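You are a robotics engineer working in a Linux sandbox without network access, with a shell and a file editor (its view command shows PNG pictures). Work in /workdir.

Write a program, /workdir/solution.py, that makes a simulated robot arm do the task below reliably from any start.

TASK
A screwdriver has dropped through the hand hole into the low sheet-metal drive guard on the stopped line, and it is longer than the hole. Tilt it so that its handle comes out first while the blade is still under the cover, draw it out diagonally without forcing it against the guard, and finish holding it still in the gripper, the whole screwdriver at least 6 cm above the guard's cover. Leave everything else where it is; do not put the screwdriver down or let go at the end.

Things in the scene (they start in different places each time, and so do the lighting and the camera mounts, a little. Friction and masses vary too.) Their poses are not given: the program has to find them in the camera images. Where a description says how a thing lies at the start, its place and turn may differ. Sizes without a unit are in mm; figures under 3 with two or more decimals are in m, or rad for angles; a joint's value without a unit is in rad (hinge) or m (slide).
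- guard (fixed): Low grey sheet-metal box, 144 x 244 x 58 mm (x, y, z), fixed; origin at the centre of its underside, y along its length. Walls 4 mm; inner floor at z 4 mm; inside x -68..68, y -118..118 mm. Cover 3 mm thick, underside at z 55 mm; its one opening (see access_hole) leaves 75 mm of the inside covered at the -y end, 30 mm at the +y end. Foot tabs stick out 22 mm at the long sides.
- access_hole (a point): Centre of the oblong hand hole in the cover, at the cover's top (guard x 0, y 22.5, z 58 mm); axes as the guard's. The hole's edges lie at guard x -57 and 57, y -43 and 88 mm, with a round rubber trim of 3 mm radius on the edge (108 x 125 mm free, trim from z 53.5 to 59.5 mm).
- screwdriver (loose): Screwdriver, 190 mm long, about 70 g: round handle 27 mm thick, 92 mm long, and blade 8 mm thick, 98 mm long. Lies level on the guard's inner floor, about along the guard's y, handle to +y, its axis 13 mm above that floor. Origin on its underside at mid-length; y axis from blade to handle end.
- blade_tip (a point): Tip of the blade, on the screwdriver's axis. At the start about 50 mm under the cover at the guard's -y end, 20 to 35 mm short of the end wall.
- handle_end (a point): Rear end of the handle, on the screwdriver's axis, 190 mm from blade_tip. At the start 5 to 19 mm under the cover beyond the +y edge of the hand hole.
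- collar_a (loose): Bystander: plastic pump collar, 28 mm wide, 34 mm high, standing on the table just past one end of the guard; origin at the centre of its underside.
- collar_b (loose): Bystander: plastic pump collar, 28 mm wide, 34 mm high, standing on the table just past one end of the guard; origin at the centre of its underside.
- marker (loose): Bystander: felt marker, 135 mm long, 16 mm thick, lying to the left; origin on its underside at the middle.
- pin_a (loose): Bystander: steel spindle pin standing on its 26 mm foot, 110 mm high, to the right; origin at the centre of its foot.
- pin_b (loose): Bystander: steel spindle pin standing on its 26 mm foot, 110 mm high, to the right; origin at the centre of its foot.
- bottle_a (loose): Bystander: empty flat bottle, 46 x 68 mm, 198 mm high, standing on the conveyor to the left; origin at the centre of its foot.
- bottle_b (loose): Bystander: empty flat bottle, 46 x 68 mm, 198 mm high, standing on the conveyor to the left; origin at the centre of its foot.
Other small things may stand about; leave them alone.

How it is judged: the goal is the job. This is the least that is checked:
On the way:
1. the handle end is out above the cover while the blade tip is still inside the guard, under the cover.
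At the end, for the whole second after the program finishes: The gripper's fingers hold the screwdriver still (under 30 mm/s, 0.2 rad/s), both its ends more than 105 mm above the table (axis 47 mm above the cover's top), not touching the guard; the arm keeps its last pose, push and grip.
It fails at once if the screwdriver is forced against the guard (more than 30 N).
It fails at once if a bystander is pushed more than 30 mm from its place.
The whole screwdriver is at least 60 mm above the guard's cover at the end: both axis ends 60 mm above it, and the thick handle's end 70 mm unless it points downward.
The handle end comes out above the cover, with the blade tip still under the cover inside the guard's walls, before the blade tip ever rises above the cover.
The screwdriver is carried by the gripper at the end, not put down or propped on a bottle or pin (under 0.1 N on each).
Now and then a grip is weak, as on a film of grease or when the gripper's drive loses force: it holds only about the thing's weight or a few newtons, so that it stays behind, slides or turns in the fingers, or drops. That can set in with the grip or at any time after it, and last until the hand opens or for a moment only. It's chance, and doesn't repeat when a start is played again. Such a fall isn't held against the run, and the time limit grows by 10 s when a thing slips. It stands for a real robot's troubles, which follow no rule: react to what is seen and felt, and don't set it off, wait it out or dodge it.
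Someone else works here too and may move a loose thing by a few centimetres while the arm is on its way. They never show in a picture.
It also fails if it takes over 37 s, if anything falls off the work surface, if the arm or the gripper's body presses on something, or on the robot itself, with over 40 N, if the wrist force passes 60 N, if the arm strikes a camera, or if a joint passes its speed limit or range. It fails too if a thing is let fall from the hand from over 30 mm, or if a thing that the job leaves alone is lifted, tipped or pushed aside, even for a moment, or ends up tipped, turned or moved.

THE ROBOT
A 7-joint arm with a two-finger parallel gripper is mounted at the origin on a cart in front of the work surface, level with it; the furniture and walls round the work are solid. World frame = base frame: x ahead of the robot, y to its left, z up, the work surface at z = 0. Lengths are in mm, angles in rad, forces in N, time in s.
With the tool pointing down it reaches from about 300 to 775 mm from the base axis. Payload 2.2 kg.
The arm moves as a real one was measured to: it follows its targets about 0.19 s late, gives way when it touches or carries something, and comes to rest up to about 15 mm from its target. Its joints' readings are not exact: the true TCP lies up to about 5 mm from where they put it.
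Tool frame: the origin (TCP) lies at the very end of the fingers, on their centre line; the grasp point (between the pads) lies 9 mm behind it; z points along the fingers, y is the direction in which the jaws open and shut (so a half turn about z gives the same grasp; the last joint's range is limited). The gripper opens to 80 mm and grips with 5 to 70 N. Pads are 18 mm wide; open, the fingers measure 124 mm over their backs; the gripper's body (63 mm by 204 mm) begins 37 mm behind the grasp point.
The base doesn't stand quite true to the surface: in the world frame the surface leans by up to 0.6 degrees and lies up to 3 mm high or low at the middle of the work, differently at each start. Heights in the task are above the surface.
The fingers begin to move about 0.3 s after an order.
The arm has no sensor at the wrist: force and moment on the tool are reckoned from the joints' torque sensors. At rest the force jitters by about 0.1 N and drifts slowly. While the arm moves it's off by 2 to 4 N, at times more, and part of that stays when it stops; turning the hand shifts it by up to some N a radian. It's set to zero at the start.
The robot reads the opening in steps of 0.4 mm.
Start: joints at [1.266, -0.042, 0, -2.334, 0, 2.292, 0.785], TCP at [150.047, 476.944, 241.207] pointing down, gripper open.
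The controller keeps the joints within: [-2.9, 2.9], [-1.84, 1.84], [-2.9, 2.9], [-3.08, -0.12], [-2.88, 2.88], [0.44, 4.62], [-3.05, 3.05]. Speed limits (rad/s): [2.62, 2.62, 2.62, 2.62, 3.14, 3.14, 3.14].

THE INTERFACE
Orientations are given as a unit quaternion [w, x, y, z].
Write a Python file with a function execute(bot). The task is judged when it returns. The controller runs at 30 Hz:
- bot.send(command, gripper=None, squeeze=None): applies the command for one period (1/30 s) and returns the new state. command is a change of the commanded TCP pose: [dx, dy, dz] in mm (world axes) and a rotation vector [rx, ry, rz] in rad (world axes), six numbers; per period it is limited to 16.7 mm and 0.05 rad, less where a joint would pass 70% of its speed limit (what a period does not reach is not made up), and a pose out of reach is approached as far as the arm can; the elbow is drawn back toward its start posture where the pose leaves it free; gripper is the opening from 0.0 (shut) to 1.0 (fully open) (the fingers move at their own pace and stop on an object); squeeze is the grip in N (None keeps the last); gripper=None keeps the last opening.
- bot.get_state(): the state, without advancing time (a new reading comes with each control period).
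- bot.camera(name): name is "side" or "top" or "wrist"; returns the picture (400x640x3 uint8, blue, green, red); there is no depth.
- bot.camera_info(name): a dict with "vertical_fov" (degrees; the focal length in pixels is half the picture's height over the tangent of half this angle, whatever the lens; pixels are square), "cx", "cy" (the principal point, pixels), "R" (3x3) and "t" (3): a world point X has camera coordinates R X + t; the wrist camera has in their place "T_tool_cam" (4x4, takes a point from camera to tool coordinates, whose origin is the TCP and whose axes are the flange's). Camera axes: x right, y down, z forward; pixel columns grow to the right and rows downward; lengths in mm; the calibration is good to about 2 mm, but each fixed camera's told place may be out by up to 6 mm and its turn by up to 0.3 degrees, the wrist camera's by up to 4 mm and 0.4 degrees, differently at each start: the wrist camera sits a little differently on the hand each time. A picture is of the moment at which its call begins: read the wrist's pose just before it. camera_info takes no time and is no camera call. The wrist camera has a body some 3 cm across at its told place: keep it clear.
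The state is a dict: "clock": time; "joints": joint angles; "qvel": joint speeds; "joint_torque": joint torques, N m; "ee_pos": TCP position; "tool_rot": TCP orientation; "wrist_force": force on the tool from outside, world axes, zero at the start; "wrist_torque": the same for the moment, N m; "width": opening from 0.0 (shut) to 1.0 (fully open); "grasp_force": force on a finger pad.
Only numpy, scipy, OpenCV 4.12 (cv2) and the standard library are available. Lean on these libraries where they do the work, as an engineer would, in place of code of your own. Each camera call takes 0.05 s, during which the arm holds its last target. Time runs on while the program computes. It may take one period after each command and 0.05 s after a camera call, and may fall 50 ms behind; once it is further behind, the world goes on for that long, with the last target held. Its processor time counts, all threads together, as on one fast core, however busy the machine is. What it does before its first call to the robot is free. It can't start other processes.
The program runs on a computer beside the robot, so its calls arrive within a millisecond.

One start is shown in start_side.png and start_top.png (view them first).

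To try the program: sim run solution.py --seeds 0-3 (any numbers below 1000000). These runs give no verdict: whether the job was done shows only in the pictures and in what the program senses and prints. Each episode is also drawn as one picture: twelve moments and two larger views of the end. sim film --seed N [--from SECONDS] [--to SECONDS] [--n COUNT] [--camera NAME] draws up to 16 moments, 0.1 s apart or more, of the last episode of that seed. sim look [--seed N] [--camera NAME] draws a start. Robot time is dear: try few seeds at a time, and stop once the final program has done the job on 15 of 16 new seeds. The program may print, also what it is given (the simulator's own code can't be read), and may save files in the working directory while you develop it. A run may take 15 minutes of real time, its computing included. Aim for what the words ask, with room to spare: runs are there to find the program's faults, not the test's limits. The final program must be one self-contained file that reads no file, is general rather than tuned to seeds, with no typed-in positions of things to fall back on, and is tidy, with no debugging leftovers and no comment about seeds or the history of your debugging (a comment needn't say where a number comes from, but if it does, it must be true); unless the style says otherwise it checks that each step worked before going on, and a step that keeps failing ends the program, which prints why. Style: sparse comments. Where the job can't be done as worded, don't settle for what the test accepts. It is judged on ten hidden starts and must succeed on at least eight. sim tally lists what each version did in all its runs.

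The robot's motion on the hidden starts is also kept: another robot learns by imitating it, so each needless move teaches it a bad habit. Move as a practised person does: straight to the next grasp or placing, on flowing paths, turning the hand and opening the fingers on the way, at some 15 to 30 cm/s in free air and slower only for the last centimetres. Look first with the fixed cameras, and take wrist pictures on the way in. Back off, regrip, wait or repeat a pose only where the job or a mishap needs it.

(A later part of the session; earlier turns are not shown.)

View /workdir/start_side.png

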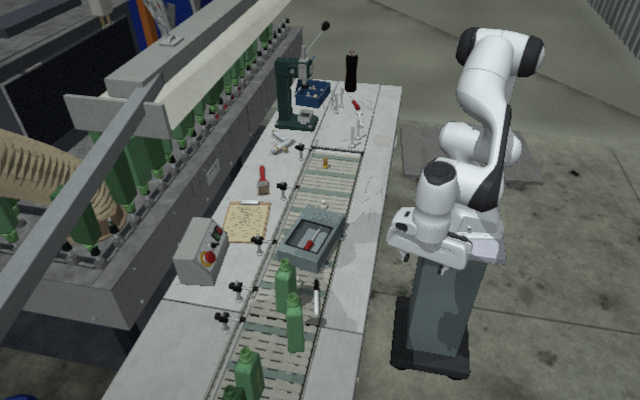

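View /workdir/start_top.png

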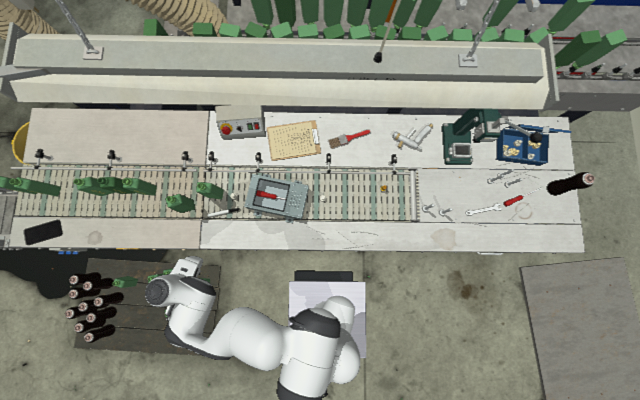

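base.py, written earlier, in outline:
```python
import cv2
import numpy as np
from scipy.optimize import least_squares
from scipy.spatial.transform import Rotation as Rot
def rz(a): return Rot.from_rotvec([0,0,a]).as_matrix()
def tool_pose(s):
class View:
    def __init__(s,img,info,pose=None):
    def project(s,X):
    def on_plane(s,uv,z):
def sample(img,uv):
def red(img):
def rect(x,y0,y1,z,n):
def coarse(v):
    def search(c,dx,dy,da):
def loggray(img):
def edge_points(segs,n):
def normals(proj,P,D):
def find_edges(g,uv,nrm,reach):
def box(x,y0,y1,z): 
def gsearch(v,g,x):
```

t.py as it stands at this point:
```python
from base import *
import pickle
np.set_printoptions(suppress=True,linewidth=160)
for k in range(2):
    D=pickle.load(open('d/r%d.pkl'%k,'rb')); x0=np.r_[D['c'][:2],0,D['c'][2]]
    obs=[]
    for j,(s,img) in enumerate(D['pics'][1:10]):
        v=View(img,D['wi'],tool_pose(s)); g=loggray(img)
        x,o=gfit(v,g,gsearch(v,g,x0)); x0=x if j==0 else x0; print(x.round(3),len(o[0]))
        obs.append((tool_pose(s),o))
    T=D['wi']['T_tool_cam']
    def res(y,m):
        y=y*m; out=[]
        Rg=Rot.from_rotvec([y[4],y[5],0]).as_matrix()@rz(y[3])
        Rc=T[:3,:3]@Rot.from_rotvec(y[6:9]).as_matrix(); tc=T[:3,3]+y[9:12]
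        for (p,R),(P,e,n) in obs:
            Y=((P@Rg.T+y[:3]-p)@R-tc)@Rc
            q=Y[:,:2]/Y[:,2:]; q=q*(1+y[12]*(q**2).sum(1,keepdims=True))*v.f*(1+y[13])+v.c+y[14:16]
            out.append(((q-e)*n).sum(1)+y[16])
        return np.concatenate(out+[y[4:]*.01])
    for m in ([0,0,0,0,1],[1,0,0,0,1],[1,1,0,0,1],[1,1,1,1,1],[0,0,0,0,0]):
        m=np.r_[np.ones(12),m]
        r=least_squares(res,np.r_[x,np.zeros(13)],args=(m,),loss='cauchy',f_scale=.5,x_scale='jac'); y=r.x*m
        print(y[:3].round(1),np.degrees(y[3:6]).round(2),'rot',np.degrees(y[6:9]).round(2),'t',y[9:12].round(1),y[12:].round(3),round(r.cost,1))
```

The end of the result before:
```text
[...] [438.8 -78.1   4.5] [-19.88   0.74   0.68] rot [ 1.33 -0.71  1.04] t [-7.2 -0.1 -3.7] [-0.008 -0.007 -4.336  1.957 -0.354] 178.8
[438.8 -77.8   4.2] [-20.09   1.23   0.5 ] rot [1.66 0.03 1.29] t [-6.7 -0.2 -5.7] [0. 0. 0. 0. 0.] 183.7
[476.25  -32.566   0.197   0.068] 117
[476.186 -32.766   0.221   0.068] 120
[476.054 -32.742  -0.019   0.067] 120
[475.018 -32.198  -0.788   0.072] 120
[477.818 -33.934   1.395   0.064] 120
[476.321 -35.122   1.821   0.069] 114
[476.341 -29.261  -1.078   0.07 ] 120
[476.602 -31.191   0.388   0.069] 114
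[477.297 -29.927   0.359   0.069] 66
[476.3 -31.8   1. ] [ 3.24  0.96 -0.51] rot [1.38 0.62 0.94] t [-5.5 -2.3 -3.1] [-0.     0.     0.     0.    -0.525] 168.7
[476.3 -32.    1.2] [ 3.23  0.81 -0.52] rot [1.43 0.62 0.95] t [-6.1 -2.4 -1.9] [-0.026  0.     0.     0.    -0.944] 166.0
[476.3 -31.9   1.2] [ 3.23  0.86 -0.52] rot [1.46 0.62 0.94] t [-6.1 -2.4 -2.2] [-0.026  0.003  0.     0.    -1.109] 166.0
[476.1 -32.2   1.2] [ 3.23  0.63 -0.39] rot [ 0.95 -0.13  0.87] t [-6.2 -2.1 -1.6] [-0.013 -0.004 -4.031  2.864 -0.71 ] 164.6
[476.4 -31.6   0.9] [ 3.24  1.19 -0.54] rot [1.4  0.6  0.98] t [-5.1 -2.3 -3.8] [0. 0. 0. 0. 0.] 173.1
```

```bash
cd /workdir; cat > t.py <<'E'
from base import *
import pickle,glob
np.set_printoptions(suppress=True,linewidth=160)
D=pickle.load(open('d/r0.pkl','rb')); wi=dict(D['wi']); T=wi['T_tool_cam'].copy()
T[:3,:3]=T[:3,:3]@Rot.from_rotvec([np.radians(1.5),0,0]).as_matrix(); wi['T_tool_cam']=T
v=View(None,wi,(np.zeros(3),np.eye(3)))
def segs(m):
    x1,y2,y3,x4=m
    R=np.array([[[x1,42,0],[x1,49,0]],[[9,y2,-2],[9,y2,-15]],[[7,y3,-17],[-7,y3,-17]],[[x4,48,-17],[x4,42,-17]]],float)
    return np.concatenate([R,R[:,::-1]*[1,-1,1]])
imgs=[cv2.imread(f) for f in sorted(glob.glob('w/*.png'))]+[pickle.load(open('d/%s.pkl'%n,'rb'))['pics'][0][1] for n in ('q0','q1','r1','r0')]
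m=np.array([8,49.5,49,-7.5])
for it in range(3):
  obs=[];ts=[]
  for img in imgs:
    g=loggray(img); P,Dd=edge_points(segs(m),6); uv,n=normals(v.project,P,Dd)
    off=np.stack(np.meshgrid(*[np.arange(-5,5.1,.6)]*2,[-3,-1,1,3]),-1).reshape(-1,1,3)
    q=v.project(P-off); sc=np.clip(sample(g,q+2*n)-sample(g,q-2*n),-.5,.6).mean(1); t=off[sc.argmax(),0]
    for reach in (4,2):
        uv,n=normals(lambda X:v.project(X-t),P,Dd); e,ok=find_edges(g,uv,n,reach)
        r=least_squares(lambda t:((v.project(P-t)-e)*n).sum(1)[ok],t,loss='cauchy',f_scale=.5); t=r.x
    obs.append((e,n,ok)); ts.append(t)
    if it==2: print(t.round(2),ok.sum(),sc.max().round(2),np.median(abs(r.fun)).round(2))
  def res(y):
    P,_=edge_points(segs(y[:4]),6); t=y[4:].reshape(-1,3)
    return np.concatenate([((v.project(P-t[i])-e)*n).sum(1)[ok] for i,(e,n,ok) in enumerate(obs)]+[t[:,[0,2]].mean(0)*50])
  r=least_squares(res,np.r_[m,np.ravel(ts)]); m=r.x[:4]; print(m,r.x[4:].reshape(-1,3).mean(0),r.x[4:].reshape(-1,3).std(0))
im=cv2.resize((255*(img/255.)**.5).astype(np.uint8),None,fx=4,fy=4,interpolation=cv2.INTER_CUBIC)
for p in v.project(P-t): cv2.circle(im,tuple(((p+.5)*4).astype(int)),2,(0,255,0),-1)
cv2.imwrite('v.png',im[1100:,100:1800])
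E
python3 t.py
```

View /workdir/v.png

```text
[ 8.96876979 50.12207012 47.8030112  -6.057167  ] [-0.00462118  0.55654418 -0.00426341] [1.85545187 1.50257154 1.72498315]
[ 8.86601453 49.97962991 47.86274734 -6.18920948] [-0.06374338  0.52073092 -0.05970319] [1.67796622 1.51118277 1.87109074]
[0.68 2.88 0.58] 44 0.54 0.35
[ 2.87 -0.41 -1.31] 42 0.6 0.39
[-0.81 -0.17  0.99] 47 0.6 0.28
[-0.9  -0.04 -3.75] 48 0.58 0.49
[-2.8  -0.93 -2.74] 42 0.59 0.28
[-0.58 -1.2   2.27] 48 0.58 0.37
[-0.7   1.42  0.78] 41 0.58 0.17
[-0.17  1.84  0.99] 41 0.53 0.35
[-0.83 -1.3   0.97] 41 0.55 0.13
[ 2.17  2.5  -2.4 ] 48 0.58 0.44
[ 2.39 -0.66 -1.37] 42 0.52 0.36
[-1.74  0.21  1.73] 42 0.55 0.15
[ 0.06 -1.87  0.75] 42 0.59 0.36
[ 1.41 -1.01  0.16] 44 0.55 0.16
[-2.06  3.78  2.48] 41 0.5 0.15
[1.65 0.75 1.38] 42 0.56 0.3
[-2.48  0.8   1.34] 42 0.55 0.4
[ 1.09 -0.25  2.76] 41 0.57 0.28
[ 0.84  2.08 -0.78] 42 0.58 0.33
[-0.79 -0.19  0.92] 47 0.6 0.14
[-2.09  0.33  0.64] 41 0.55 0.2
[ 1.05 -0.26 -1.51] 46 0.56 0.26
[-0.49  0.01  3.22] 41 0.55 0.37
[-3.33  3.04 -2.23] 46 0.56 0.51
[ 1.24  2.51 -0.16] 44 0.57 0.38
[2.55 0.81 0.54] 42 0.59 0.35
[ 0.03 -2.2  -2.44] 42 0.6 0.22
[-1.48  1.84 -2.58] 42 0.59 0.28
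[0.65 2.89 0.65] 42 0.54 0.29
[ 2.87 -0.43 -1.32] 42 0.6 0.43
[-0.83 -0.17  1.01] 47 0.6 0.3
[-0.9  -0.04 -3.75] 48 0.58 0.47
[ 8.88893951 49.95629662 47.88496392 -6.15927263] [-0.05000318  0.5213373  -0.04681649] [1.67681504 1.51445789 1.85262757]
```

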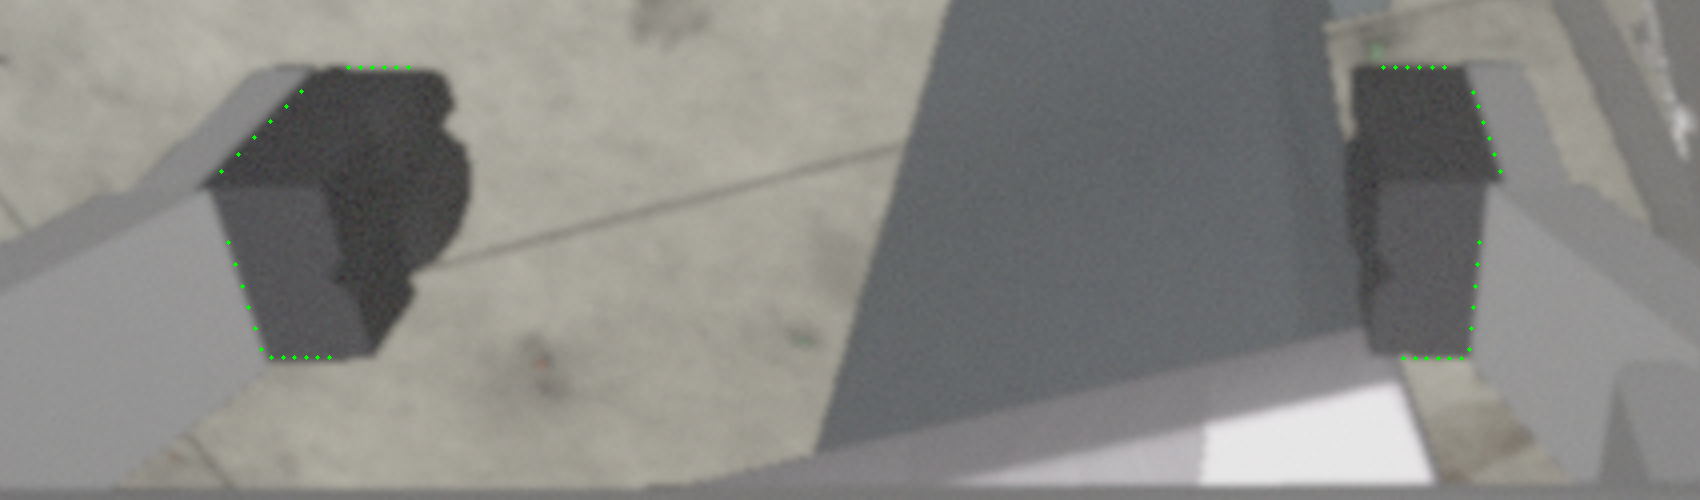

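```bash
cd /workdir; sed -i 's/x1,y2,y3,x4=m/x1,y2,y3,x4,x2,y5=m/; s/\[\[9,y2,-2\],\[9,y2,-15\]\]/[[x2,y2,-2],[x2,y5,-15]]/; s/m=np.array(\[8,49.5,49,-7.5\])/m=np.array([8.9,50,47.9,-6.2,9,50])/; s/y\[:4\]/y[:6]/; s/y\[4:\]/y[6:]/; s/r.x\[:4\]/r.x[:6]/; s/r.x\[4:\]/r.x[6:]/g' t.py; python3 t.py | tail -6
cat > t2.py <<'E'
from base import *
import pickle
np.set_printoptions(suppress=True,linewidth=160)
L=[]
for name,t,js in (('q0',[.65,2.9,.65],(1,2,3)),('q1',[2.87,-.43,-1.3],(1,2,3)),('r1',[-.83,-.17,1],(1,4,8)),('r0',[-.9,0,-3.75],(1,4,8))):
    D=pickle.load(open('d/%s.pkl'%name,'rb')); wi=dict(D['wi']); T=wi['T_tool_cam'].copy()
    T[:3,:3]=T[:3,:3]@Rot.from_rotvec([np.radians(1.5),0,0]).as_matrix(); T[:3,3]+=t; wi['T_tool_cam']=T
    x=np.r_[D['c'][:2],0,D['c'][2]]
    for j in js:
        s,img=D['pics'][j]; v=View(img,wi,tool_pose(s)); g=loggray(img)
        x,o=gfit(v,g,gsearch(v,g,x)); print(name,x.round(3))
        X,Y=np.meshgrid(np.arange(-30,30,.2),np.arange(110,-30,-.2))
        im=sample(img,v.project(np.stack([X,Y,17+0*X],-1)@rz(x[3]).T+x[:3])); m=red(im)>.35
        L.append((255*(im/255.)**.6).astype(np.uint8))
        k=np.flatnonzero(m.any(1)); print('  front',Y[k[-1],0].round(1),[round(m[i].sum()*.2,1) for i in range(k[-1],k[0],-20)])
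cv2.imwrite('v.png',np.vstack([np.hstack(L[:6]),np.hstack(L[6:])]))
E
python3 t2.py
```

View /workdir/v.png

```text
[-1.75  1.71 -2.22] 48 0.58 0.23
[1.08 2.49 0.32] 48 0.59 0.25
[ 2.46 -0.54 -0.94] 48 0.6 0.26
[-0.88 -0.34  1.23] 48 0.6 0.22
[-0.83 -0.23 -3.47] 48 0.59 0.34
[ 8.96771236 49.06239413 47.69311548 -6.07189348 10.81420489 48.92048074] [ 0.00000018  0.26477515 -0.00001871] [1.65775782 1.47814484 1.74659704]
q0 [448.891  72.991  -1.78    0.367]
  front 6.0 [np.float64(3.8), np.float64(14.6), np.float64(20.0), np.float64(20.6), np.float64(21.0), np.float64(20.8), np.float64(20.0), np.float64(19.0), np.float64(18.4), np.float64(19.0), np.float64(19.8), np.float64(20.4), np.float64(21.2), np.float64(22.2), np.float64(23.0), np.float64(23.6), np.float64(24.4), np.float64(24.8)]
q0 [449.696  73.38   -1.421   0.36 ]
  front 5.6 [np.float64(1.8), np.float64(14.6), np.float64(20.2), np.float64(21.0), np.float64(21.2), np.float64(21.2), np.float64(20.6), np.float64(19.4), np.float64(18.8), np.float64(19.0), np.float64(19.8), np.float64(20.6), np.float64(21.2), np.float64(22.0), np.float64(23.2), np.float64(24.4), np.float64(25.4), np.float64(25.8)]
q0 [449.822  73.648   0.199   0.37 ]
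  front 6.2 [np.float64(2.0), np.float64(15.0), np.float64(20.2), np.float64(21.0), np.float64(21.2), np.float64(21.4), np.float64(20.6), np.float64(19.6), np.float64(18.8), np.float64(18.8), np.float64(19.8), np.float64(20.4), np.float64(21.6), np.float64(22.6), np.float64(23.8), np.float64(24.6), np.float64(25.4)]
q1 [474.701  23.576  -2.855  -0.329]
  front 9.4 [np.float64(1.0), np.float64(15.4), np.float64(20.4), np.float64(21.2), np.float64(21.8), np.float64(21.2), np.float64(20.4), np.float64(19.2), np.float64(18.6), np.float64(19.6), np.float64(20.4), np.float64(21.2), np.float64(22.0), np.float64(23.2), np.float64(24.0), np.float64(24.4), np.float64(25.2), np.float64(25.6)]
q1 [474.694  23.267  -2.929  -0.328]
  front 9.0 [np.float64(4.0), np.float64(15.8), np.float64(20.6), np.float64(21.6), np.float64(21.8), np.float64(21.8), np.float64(20.8), np.float64(19.6), np.float64(18.8), np.float64(19.6), np.float64(20.4), np.float64(21.2), np.float64(22.2), np.float64(23.2), np.float64(24.2), np.float64(24.8), np.float64(25.6)]
q1 [474.419  23.801  -0.163  -0.327]
  front 9.8 [np.float64(6.4), np.float64(15.6), np.float64(20.6), np.float64(21.4), np.float64(21.6), np.float64(21.6), np.float64(20.6), np.float64(19.6), np.float64(18.8), np.float64(19.4), np.float64(20.2), np.float64(21.2), np.float64(22.2), np.float64(23.0), np.float64(24.2), np.float64(24.8)]
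r1 [475.826 -28.649  -5.136   0.066]
  front 6.2 [np.float64(3.4), np.float64(14.2), np.float64(20.6), np.float64(21.0), np.float64(21.6), np.float64(21.6), np.float64(20.6), np.float64(19.6), np.float64(18.8), np.float64(19.4), np.float64(20.4), np.float64(21.2), np.float64(22.2), np.float64(22.8), np.float64(23.8), np.float64(24.6), np.float64(25.4), np.float64(25.8)]
r1 [473.76  -26.711  -3.236   0.073]
  front 7.0 [np.float64(3.0), np.float64(15.8), np.float64(21.0), np.float64(21.2), np.float64(21.6), np.float64(21.0), np.float64(19.8), np.float64(19.0), np.float64(18.8), np.float64(19.4), np.float64(20.4), np.float64(21.0), np.float64(22.0), np.float64(22.8), np.float64(23.6), np.float64(24.6), np.float64(24.4), np.float64(25.2), np.float64(25.8), np.float64(26.0), np.float64(26.4), np.float64(25.0)]
r1 [475.344 -28.232  -4.827   0.072]
  front 6.0 [np.float64(4.0), np.float64(15.2), np.float64(20.8), np.float64(21.4), np.float64(21.8), np.float64(21.6), np.float64(20.8), np.float64(19.8), np.float64(19.0), np.float64(19.6), np.float64(20.6), np.float64(21.4), np.float64(22.2), np.float64(23.2), np.float64(24.0), np.float64(25.0), np.float64(26.0), np.float64(25.4), np.float64(25.8)]
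r0 [441.725 -74.615   1.994  -0.329]
  front 5.8 [np.float64(2.4), np.float64(14.2), np.float64(19.4), np.float64(20.4), np.float64(20.8), np.float64(20.6), np.float64(19.4), np.float64(18.4), np.float64(18.0), np.float64(18.6), np.float64(19.6), np.float64(20.2), np.float64(21.2), np.float64(22.0), np.float64(22.8), np.float64(23.6), np.float64(24.8), np.float64(25.0)]
r0 [440.85  -71.319   2.975  -0.324]
  front 6.2 [np.float64(2.0), np.float64(15.6), np.float64(19.8), np.float64(20.6), np.float64(21.0), np.float64(20.2), np.float64(19.4), np.float64(18.4), np.float64(18.0), np.float64(19.0), np.float64(19.6), np.float64(20.4), np.float64(21.2), np.float64(22.2), np.float64(23.0), np.float64(24.0), np.float64(24.6), np.float64(25.0), np.float64(25.2), np.float64(26.2), np.float64(25.2), np.float64(23.8)]
r0 [441.333 -73.746   2.129  -0.327]
  front 5.4 [np.float64(0.6), np.float64(14.4), np.float64(19.6), np.float64(20.8), np.float64(21.2), np.float64(21.0), np.float64(20.2), np.float64(19.0), np.float64(18.4), np.float64(19.2), np.float64(20.0), np.float64(20.8), np.float64(21.6), np.float64(22.4), np.float64(23.6), np.float64(24.2), np.float64(25.2), np.float64(25.6), np.float64(25.6)]
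```

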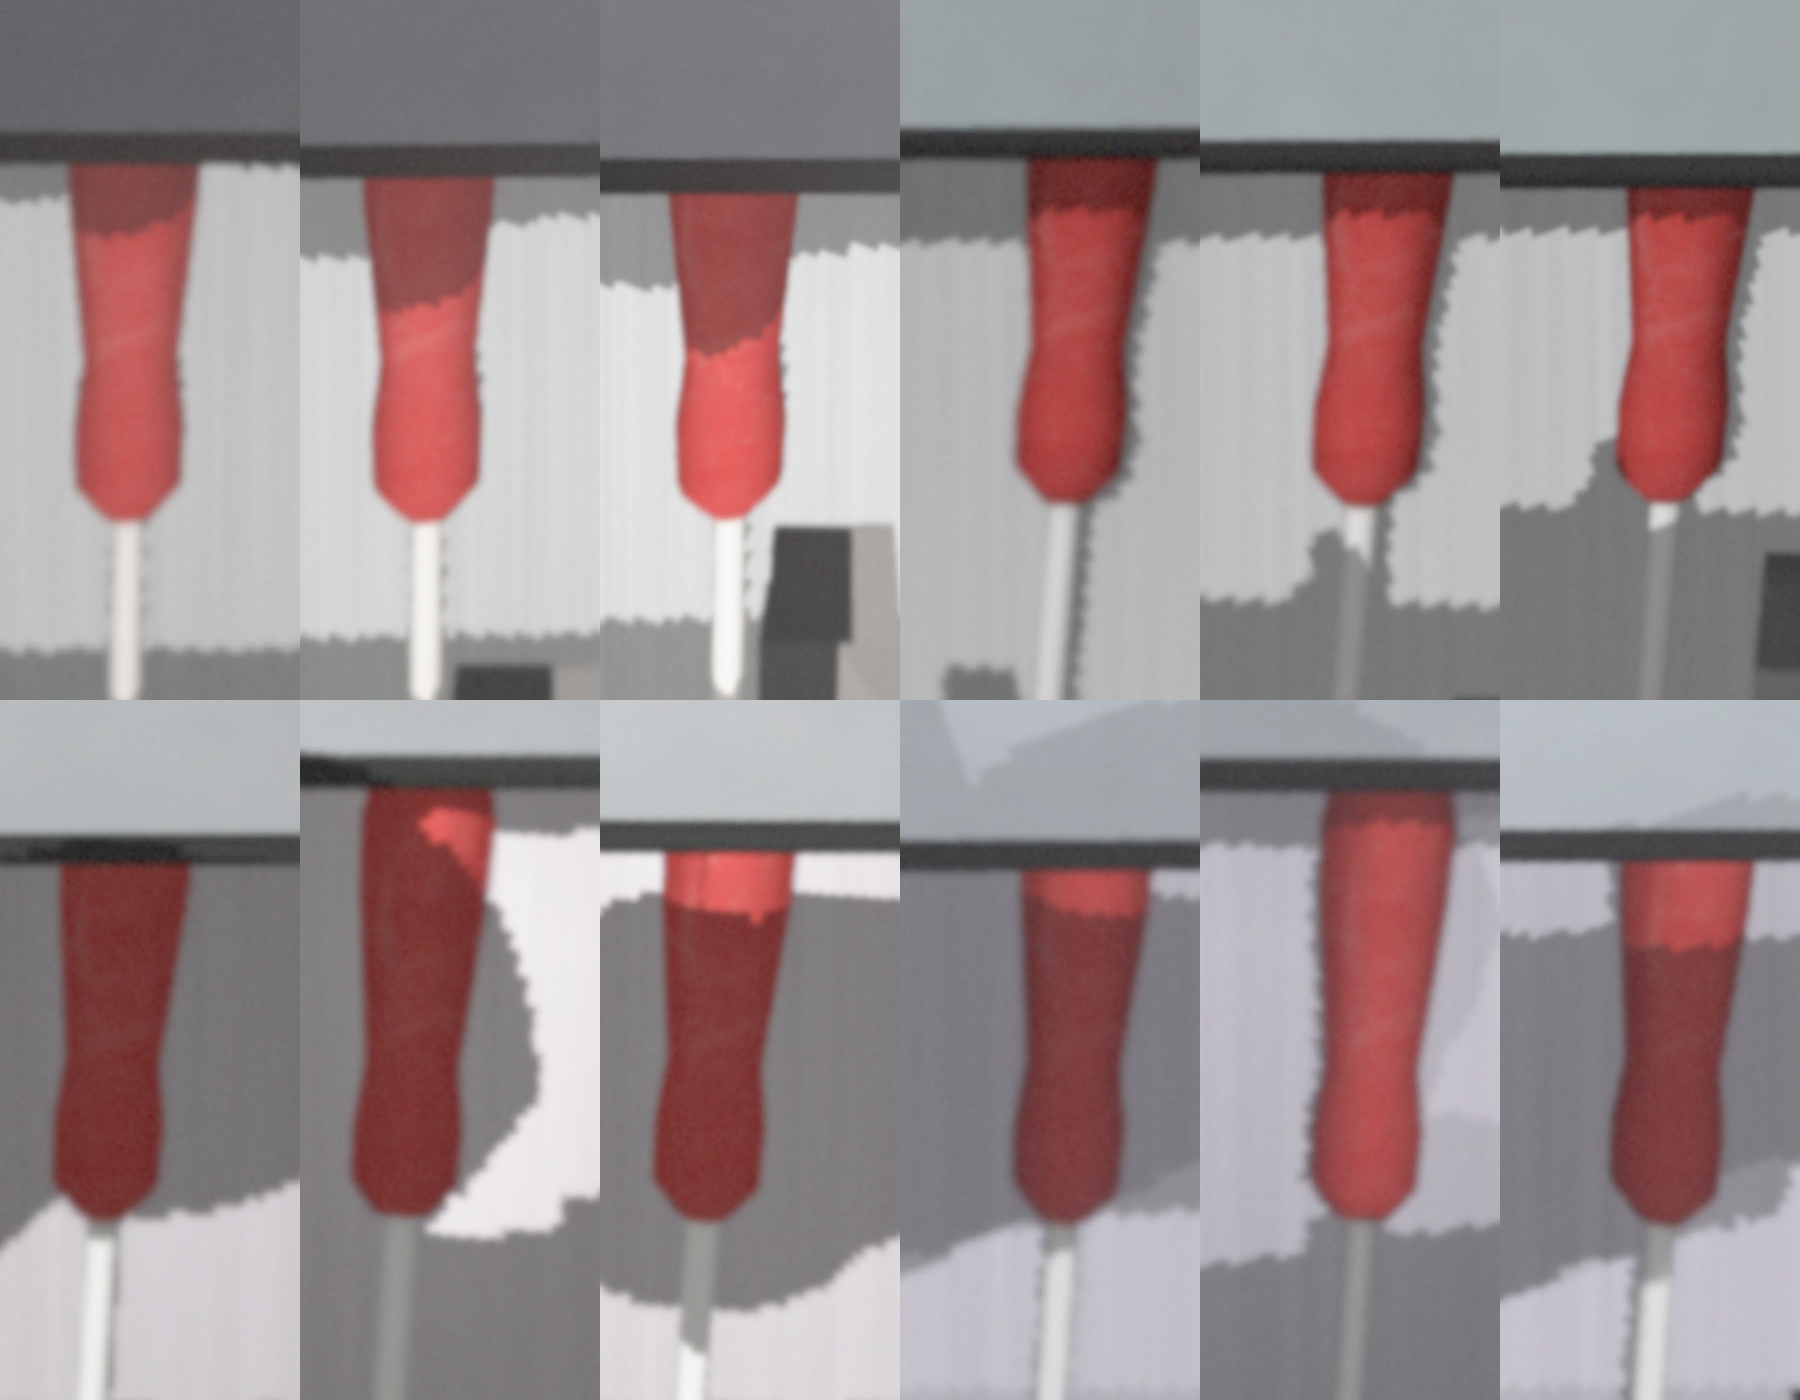

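```bash
cd /workdir; cat > t2.py <<'E'
from base import *
import pickle
np.set_printoptions(suppress=True,linewidth=160)
def fk(q):
    a=[0,0,0,82.5,-82.5,0,88];d=[333,0,316,0,384,0,107];al=[0,-1,1,1,-1,1,1]
    R=np.eye(3);p=np.zeros(3);J=[]
    for i in range(7):
        p=p+R[:,0]*a[i];R=R@Rot.from_rotvec([al[i]*np.pi/2,0,0]).as_matrix()@rz(q[i]);p=p+R[:,2]*d[i];J.append((p,R[:,2]))
    R=R@rz(-np.pi/4);return p+R[:,2]*112.4,R,J
S=[]
for name,t in (('q0',[1.08,2.49,.32]),('q1',[2.46,-.54,-.94]),('r1',[-.88,-.34,1.23]),('r0',[-.83,-.23,-3.47])):
    D=pickle.load(open('d/%s.pkl'%name,'rb')); x0=np.r_[D['c'][:2],0,D['c'][2]]; obs=[]
    for j,(s,img) in enumerate(D['pics'][1:10]):
        v=View(img,D['wi'],tool_pose(s)); g=loggray(img)
        x,o=gfit(v,g,gsearch(v,g,x0)); x0=x if j==0 else x0
        p,R,J=fk(s['joints']); pp=tool_pose(s)[0]
        obs.append((tool_pose(s),o,np.array([np.cross(z,pp-o_) for o_,z in J]).T,np.array([z for _,z in J]).T))
    print(p-pp)
    S.append((x0,np.array(t),obs))
T=D['wi']['T_tool_cam']
def res(Y,m):
    G=Y[:14]*m; out=[G*.01]
    for k,(x0,t,obs) in enumerate(S):
        y=Y[14+k*19:14+k*19+19]
        Rg=Rot.from_rotvec([y[4],y[5],0]).as_matrix()@rz(y[3]+x0[3])
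        Rc=T[:3,:3]@Rot.from_rotvec(y[6:9]+G[:3]).as_matrix(); tc=T[:3,3]+t+y[9:12]+G[3:6]
        out+=[y[4:6]/.006*2,y[6:9]/.003*2,y[9:12]/.7*2,y[12:]/.003*2]
        for (p,R),(P,e,n),Jv,Jw in obs:
            p=p+Jv@y[12:]; R=Rot.from_rotvec(Jw@y[12:]).as_matrix()@R
            P=P+np.c_[np.sign(P[:,0])*G[10],(P[:,1]>90.5)*G[11]-(P[:,1]<-45.5)*G[12],0*P[:,0]]
            Z=((P@Rg.T+y[:3]+x0[:3]-p)@R-tc)@Rc
            q=Z[:,:2]/Z[:,2:]; q=q*(1+G[6]*(q**2).sum(1,keepdims=True))*v.f*(1+G[7])+v.c+G[8:10]
            out.append(((q-e)*n).sum(1)+G[13])
    return np.concatenate(out)
for m in ('00000000000000','11100000000000','11111100000000','11111110000000','11111111000000','11111111110000','11111111111111','00000011110000','11100000001111'):
    m=np.array(list(m),float)
    r=least_squares(res,np.zeros(14+76),args=(m,),loss='soft_l1',f_scale=1,x_scale='jac',max_nfev=15); G=r.x[:14]*m
    print(np.degrees(G[:3]).round(2),G[3:6].round(1),G[6:8].round(3),G[8:].round(2),round(r.cost,1),[round(S[k][0][2]+r.x[16+19*k],1) for k in range(4)])
E
python3 t2.py
```

```text
[-0.00115983 -0.00221525 -0.19998437]
[-0.00163802 -0.00101141 -0.19999073]
[-0.00163983  0.00112992 -0.19999009]
[-0.00169889 -0.00089043 -0.1999908 ]
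[0. 0. 0.] [0. 0. 0.] [0. 0.] [0. 0. 0. 0. 0. 0.] 218.7 [np.float64(3.1), np.float64(0.7), np.float64(-1.2), np.float64(5.4)]
[ 0.26  0.34 -0.32] [ 0. -0.  0.] [-0. -0.] [-0. -0.  0.  0. -0.  0.] 206.5 [np.float64(2.0), np.float64(0.1), np.float64(-1.3), np.float64(5.5)]
[ 0.22  0.5  -0.54] [ 0.7 -1.3 -0.9] [-0.  0.] [ 0.  0. -0.  0.  0. -0.] 194.6 [np.float64(3.2), np.float64(1.1), np.float64(-0.7), np.float64(6.0)]
[ 0.2   0.49 -0.54] [ 0.8 -1.2 -1. ] [ 0.006 -0.   ] [ 0. -0. -0.  0.  0. -0.] 190.6 [np.float64(3.3), np.float64(1.0), np.float64(-0.9), np.float64(5.9)]
[ 0.22  0.39 -0.42] [-0.  -0.9  0.9] [-0.004 -0.01 ] [0. 0. 0. 0. 0. 0.] 179.1 [np.float64(2.5), np.float64(0.9), np.float64(-1.3), np.float64(5.4)]
[ 0.21  0.29 -0.45] [-0.1 -1.   1. ] [-0.005 -0.01 ] [-0.89  0.09 -0.   -0.   -0.    0.  ] 178.8 [np.float64(2.6), np.float64(1.1), np.float64(-1.1), np.float64(5.6)]
[ 0.16  0.25 -0.49] [ 0.1 -1.1  0.2] [-0.006  0.001] [-1.    0.68  0.13  1.75 -1.52 -0.84] 167.6 [np.float64(2.9), np.float64(1.2), np.float64(-1.5), np.float64(5.3)]
[0. 0. 0.] [0. 0. 0.] [ 0.002 -0.008] [-1.43  1.25 -0.   -0.   -0.   -0.  ] 189.3 [np.float64(3.1), np.float64(1.6), np.float64(-0.9), np.float64(5.7)]
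[ 0.25  0.32 -0.29] [ 0.  0. -0.] [-0.  0.] [-0.    0.    0.17  1.75 -1.33 -0.69] 178.0 [np.float64(2.3), np.float64(0.6), np.float64(-1.7), np.float64(4.9)]
```

```bash
cd /workdir; sed -i "s/^for m in .*/for m in ('00000000000000','11100000001111'):/" t2.py; cat >> t2.py <<'E'
    for k in range(4):
        y=r.x[14+19*k:33+19*k]; print('   lean',np.degrees(y[4:6]).round(2),'cam',np.degrees(y[6:9]).round(2),y[9:12].round(1),'q',np.degrees(y[12:]).round(2), 'dp',(S[k][2][0][2]@y[12:]).round(1),np.degrees(S[k][2][0][3]@y[12:]).round(2))
E
python3 t2.py
```

```text
[-0.00115983 -0.00221525 -0.19998437]
[-0.00163802 -0.00101141 -0.19999073]
[-0.00163983  0.00112992 -0.19999009]
[-0.00169889 -0.00089043 -0.1999908 ]
[0. 0. 0.] [0. 0. 0.] [0. 0.] [0. 0. 0. 0. 0. 0.] 218.7 [np.float64(3.1), np.float64(0.7), np.float64(-1.2), np.float64(5.4)]
   lean [0.12 0.19] cam [0.06 0.27 0.04] [-0. -0.  0.] q [-0.04  0.01 -0.08  0.13  1.19  0.2   0.02] dp [1.7 0.7 1. ] [ 0.73 -0.12 -1.12]
   lean [ 0.24 -0.21] cam [0.19 0.04 0.01] [-0.  0.  0.] q [-0.04  0.03 -0.13 -0.    0.9   0.13 -0.  ] dp [ 0.5 -0.5 -0. ] [ 0.53 -0.06 -0.89]
   lean [ 0.3  -0.66] cam [ 0.15  0.19 -0.03] [ 0.7 -0.1 -0.6] q [-0.03  0.13  0.04  0.07  1.19  0.37 -0.2 ] dp [1.6 1.1 0.1] [ 0.65 -0.29 -0.77]
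   lean [0.07 0.21] cam [ 0.22  0.17 -0.04] [ 0.4 -0.1 -0.8] q [-0.02  0.12  0.05  0.06  1.16  0.38 -0.19] dp [1.6 1.2 0.1] [ 0.61 -0.32 -0.73]
[ 0.25  0.32 -0.29] [ 0.  0. -0.] [-0.  0.] [-0.    0.    0.17  1.75 -1.33 -0.69] 178.0 [np.float64(2.3), np.float64(0.6), np.float64(-1.7), np.float64(4.9)]
   lean [0.06 0.21] cam [ 0.03  0.15 -0.2 ] [-0.  -0.1  0. ] q [-0.04 -0.   -0.1  -0.07  0.83  0.24  0.03] dp [ 0.4 -0.2 -0.1] [ 0.51 -0.03 -0.86]
   lean [ 0.15 -0.22] cam [ 0.06 -0.02 -0.01] [-0.  0.  0.] q [-0.04 -0.01 -0.11 -0.09  0.79  0.01 -0.  ] dp [-0.6 -0.6 -0.5] [ 0.46  0.1  -0.79]
   lean [ 0.22 -0.62] cam [-0.05 -0.01 -0.03] [ 0.4 -0.6 -0. ] q [-0.03  0.14  0.09 -0.04  1.17  0.43 -0.06] dp [ 0.9  1.5 -0.6] [ 0.63 -0.24 -0.84]
   lean [-0.06  0.18] cam [-0.02 -0.04 -0.02] [ 0.2 -0.6 -0.1] q [-0.02  0.12  0.11 -0.04  1.15  0.43 -0.04] dp [ 1.   1.6 -0.4] [ 0.61 -0.27 -0.82]
```

```bash
cd /workdir; sed -i 's/np.radians(1.5)/0/; s/m=np.array(\[8.9,50,47.9,-6.2,9,50\])/m=np.array([5.5,49,47.7,-10,7.5,49])/' t.py; python3 t.py | tail -33; python3 - <<'E'
import subprocess,glob,os,shutil
os.makedirs('tp',exist_ok=True)
for s in range(13,61):
    o=subprocess.run(['sim','look','--seed',str(s),'--camera','top'],capture_output=True,text=True).stdout.split()[-1]
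    shutil.move(o,'tp/%d.png'%s)
from base import *
import pickle
D=pickle.load(open('d/p0.pkl','rb')); L=[]
for s in range(13,61):
    im=cv2.imread('tp/%d.png'%s); v=View(im,D['top'][1]); o=coarse(v); sc,c,p=o[0]
    X,Y=np.meshgrid(np.arange(-120,120,1.5),np.arange(330,-150,-1.5))
    L.append(sample(im,v.project(np.stack([X,Y,20+0*X],-1)@rz(c[2]).T+[c[0],c[1],0]))); cv2.line(L[-1],(0,120),(160,120),(255,0,0),1)
    print(s,np.round([x[0] for x in o],2),c.round(2),((p-[c[0],c[1],0])@rz(c[2])).round(1))
cv2.imwrite('v.png',np.vstack([np.hstack(L[i:i+12]) for i in range(0,48,12)]))
E
```

View /workdir/v.png

```text
[1.09 3.27 0.34] 48 0.58 0.28
[ 2.56  0.15 -0.91] 48 0.6 0.25
[-0.97  0.36  1.27] 48 0.6 0.17
[-0.75  0.47 -3.58] 48 0.59 0.36
[-3.14 -0.38 -2.58] 48 0.6 0.19
[-0.59 -0.74  2.57] 48 0.6 0.28
[-0.29  1.77  0.37] 48 0.6 0.14
[0.34 2.15 0.25] 48 0.57 0.21
[-0.4  -1.03  0.56] 48 0.58 0.16
[ 2.2   3.06 -2.14] 48 0.6 0.1
[ 2.91 -0.42 -1.81] 48 0.57 0.39
[-2.04  0.77  2.07] 48 0.56 0.09
[-0.35 -1.35  1.12] 48 0.6 0.25
[ 1.26 -0.49  0.49] 48 0.59 0.11
[-1.7   4.14  2.14] 48 0.55 0.11
[1.37 1.32 1.81] 48 0.56 0.12
[-3.21  1.39  1.66] 47 0.6 0.24
[1.51 0.01 2.44] 48 0.6 0.27
[ 0.54  2.68 -0.39] 48 0.6 0.27
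[-0.91  0.32  1.15] 48 0.6 0.08
[-1.64  0.62  0.2 ] 48 0.59 0.13
[ 1.46  0.09 -1.72] 48 0.6 0.16
[-0.06  0.27  2.79] 48 0.59 0.32
[-3.24  3.6  -2.05] 48 0.57 0.3
[1.46 2.96 0.24] 46 0.6 0.19
[2.31 1.32 0.99] 48 0.6 0.14
[-0.23 -1.69 -2.17] 48 0.6 0.24
[-1.77  2.44 -2.33] 48 0.6 0.32
[1.09 3.28 0.35] 48 0.58 0.29
[ 2.56  0.14 -0.9 ] 48 0.6 0.27
[-0.96  0.36  1.26] 48 0.6 0.21
[-0.74  0.47 -3.6 ] 48 0.6 0.35
[  5.05496278  50.37291366  49.068833   -10.68518754   6.61149009  50.42549273] [0.00000309 0.97806319 0.00005301] [1.70151777 1.52229734 1.79825182]
13 [0.77] [ 4.6190e+02  2.1138e+02 -1.7000e-01] [-5.  56.8 17. ]
14 [1.09 0.21] [ 4.5547e+02 -8.0600e+00  3.0000e-01] [-0.1 50.  17. ]
15 [0.71] [ 4.6532e+02  2.3540e+01 -3.5000e-01] [-10.  51.  17.]
16 [0.95] [ 4.8421e+02  5.1470e+01 -1.2000e-01] [-1.7 49.9 17. ]
17 [0.87] [ 4.5183e+02 -1.6633e+02 -9.0000e-02] [-7.8 47.9 17. ]
18 [0.84] [ 4.6183e+02  1.1696e+02 -3.3000e-01] [ 9.9 52.9 17. ]
19 [0.77] [ 4.6464e+02  2.5900e+01 -3.3000e-01] [-5.7 52.7 17. ]
20 [0.91] [4.4535e+02 4.6320e+01 2.0000e-02] [-8.2 49.1 17. ]
21 [0.79 0.23] [ 4.6815e+02  4.9200e+01 -3.5000e-01] [-9. 53. 17.]
22 [1.01 0.31] [ 4.5701e+02 -3.3240e+01  1.2000e-01] [-10.8  45.8  17. ]
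23 [0.91] [ 4.5459e+02 -1.9080e+01 -3.3000e-01] [ 4.9 52.9 17. ]
24 [0.88] [517.29 -83.87   0.  ] [-12.  41.  17.]
25 [0.85] [ 4.7928e+02 -1.3841e+02 -1.2000e-01] [-14.2  45.3  17. ]
26 [0.86] [ 5.0130e+02 -1.0427e+02  2.1000e-01] [ 9.3 46.3 17. ]
27 [0.9] [ 4.7068e+02 -1.3900e+00 -1.4000e-01] [13. 52. 17.]
28 [0.9] [ 4.8331e+02  2.4207e+02 -3.5000e-01] [-16.  56.  17.]
29 [0.84 0.28] [ 4.426e+02  4.634e+01 -1.900e-01] [-8.2 50.1 17. ]
30 [0.81] [5.0036e+02 2.9570e+01 7.0000e-02] [10. 52. 17.]
31 [1.06] [ 5.1678e+02 -1.2189e+02 -2.0000e-02] [ 6.2 47.1 17. ]
32 [1.08] [ 5.0238e+02  1.3105e+02 -1.2000e-01] [-24.2  46.4  17. ]
33 [1.08 0.28] [ 4.749e+02  6.000e+01 -1.600e-01] [ 1.7 50.9 17. ]
34 [0.8] [4.3058e+02 1.5368e+02 1.7000e-01] [-2.2 53.1 17. ]
35 [0.79] [ 4.7383e+02 -8.4500e+01  3.7000e-01] [-13.2  45.2  17. ]
36 [0.84 0.17] [ 4.2919e+02  2.8860e+01 -1.2000e-01] [-14.3  42.3  17. ]
37 [1.07 0.3 ] [4.3257e+02 1.2841e+02 1.4000e-01] [-1. 51. 17.]
38 [0.94 0.18] [450.43  35.12   0.  ] [11. 50. 17.]
39 [0.91] [ 5.0135e+02 -5.0840e+01 -1.2000e-01] [ 3.9 52.9 17. ]
40 [0.83 0.18] [458.64 -15.28  -0.47] [ 5.9 53.9 17. ]
41 [0.7  0.19] [4.0467e+02 1.7277e+02 2.4000e-01] [ 7.2 54.2 17. ]
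42 [0.89 0.17] [ 4.6634e+02 -8.5470e+01  9.0000e-02] [-13.2  49.2  17. ]
43 [1.06] [ 5.0771e+02 -2.1691e+02  3.0000e-01] [ 4.8 44.9 17. ]
44 [0.95] [ 4.681e+02 -1.030e+01  4.000e-01] [-5.9 49.9 17. ]
45 [0.93 0.21] [4.3485e+02 5.4890e+01 2.6000e-01] [20.2 47.3 17. ]
46 [0.98] [ 4.8631e+02 -7.7600e+00  1.2000e-01] [ 7.2 47.1 17. ]
47 [0.91] [ 4.9816e+02  8.3960e+01 -2.8000e-01] [ 9. 52. 17.]
48 [0.91 0.25] [ 4.3908e+02 -9.7900e+00  1.9000e-01] [ 4.5 50.7 17. ]
49 [0.85] [4.6682e+02 1.3034e+02 7.0000e-02] [-2. 49. 17.]
50 [0.94] [4.3826e+02 9.5470e+01 3.7000e-01] [-6.1 52.1 17. ]
51 [0.88] [ 4.8054e+02 -5.4810e+01 -1.9000e-01] [ 3.9 49.9 17. ]
52 [0.98] [ 4.708e+02 -1.799e+01 -3.800e-01] [ 5.8 52.8 17. ]
53 [0.9] [4.5595e+02 1.1686e+02 3.3000e-01] [-25.8  45.6  17. ]
54 [0.63] [ 5.2799e+02 -2.8270e+01  5.0000e-02] [-6.9 49.9 17. ]
55 [0.9] [ 4.7236e+02  2.4503e+02 -7.0000e-02] [11. 50. 17.]
56 [0.87] [ 4.9305e+02 -2.8080e+01  2.1000e-01] [ 2. 49. 17.]
57 [0.86 0.23] [ 4.8311e+02  5.4840e+01 -1.9000e-01] [-6.1 51.1 17. ]
58 [0.8] [ 4.6130e+02  2.3091e+02 -2.1000e-01] [13. 53. 17.]
59 [0.78 0.23] [ 4.6924e+02  8.5860e+01 -7.0000e-02] [-13.  49.  17.]
60 [0.84] [ 4.8401e+02 -2.3345e+02  4.0000e-01] [ 5.3 45.7 17. ]
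```

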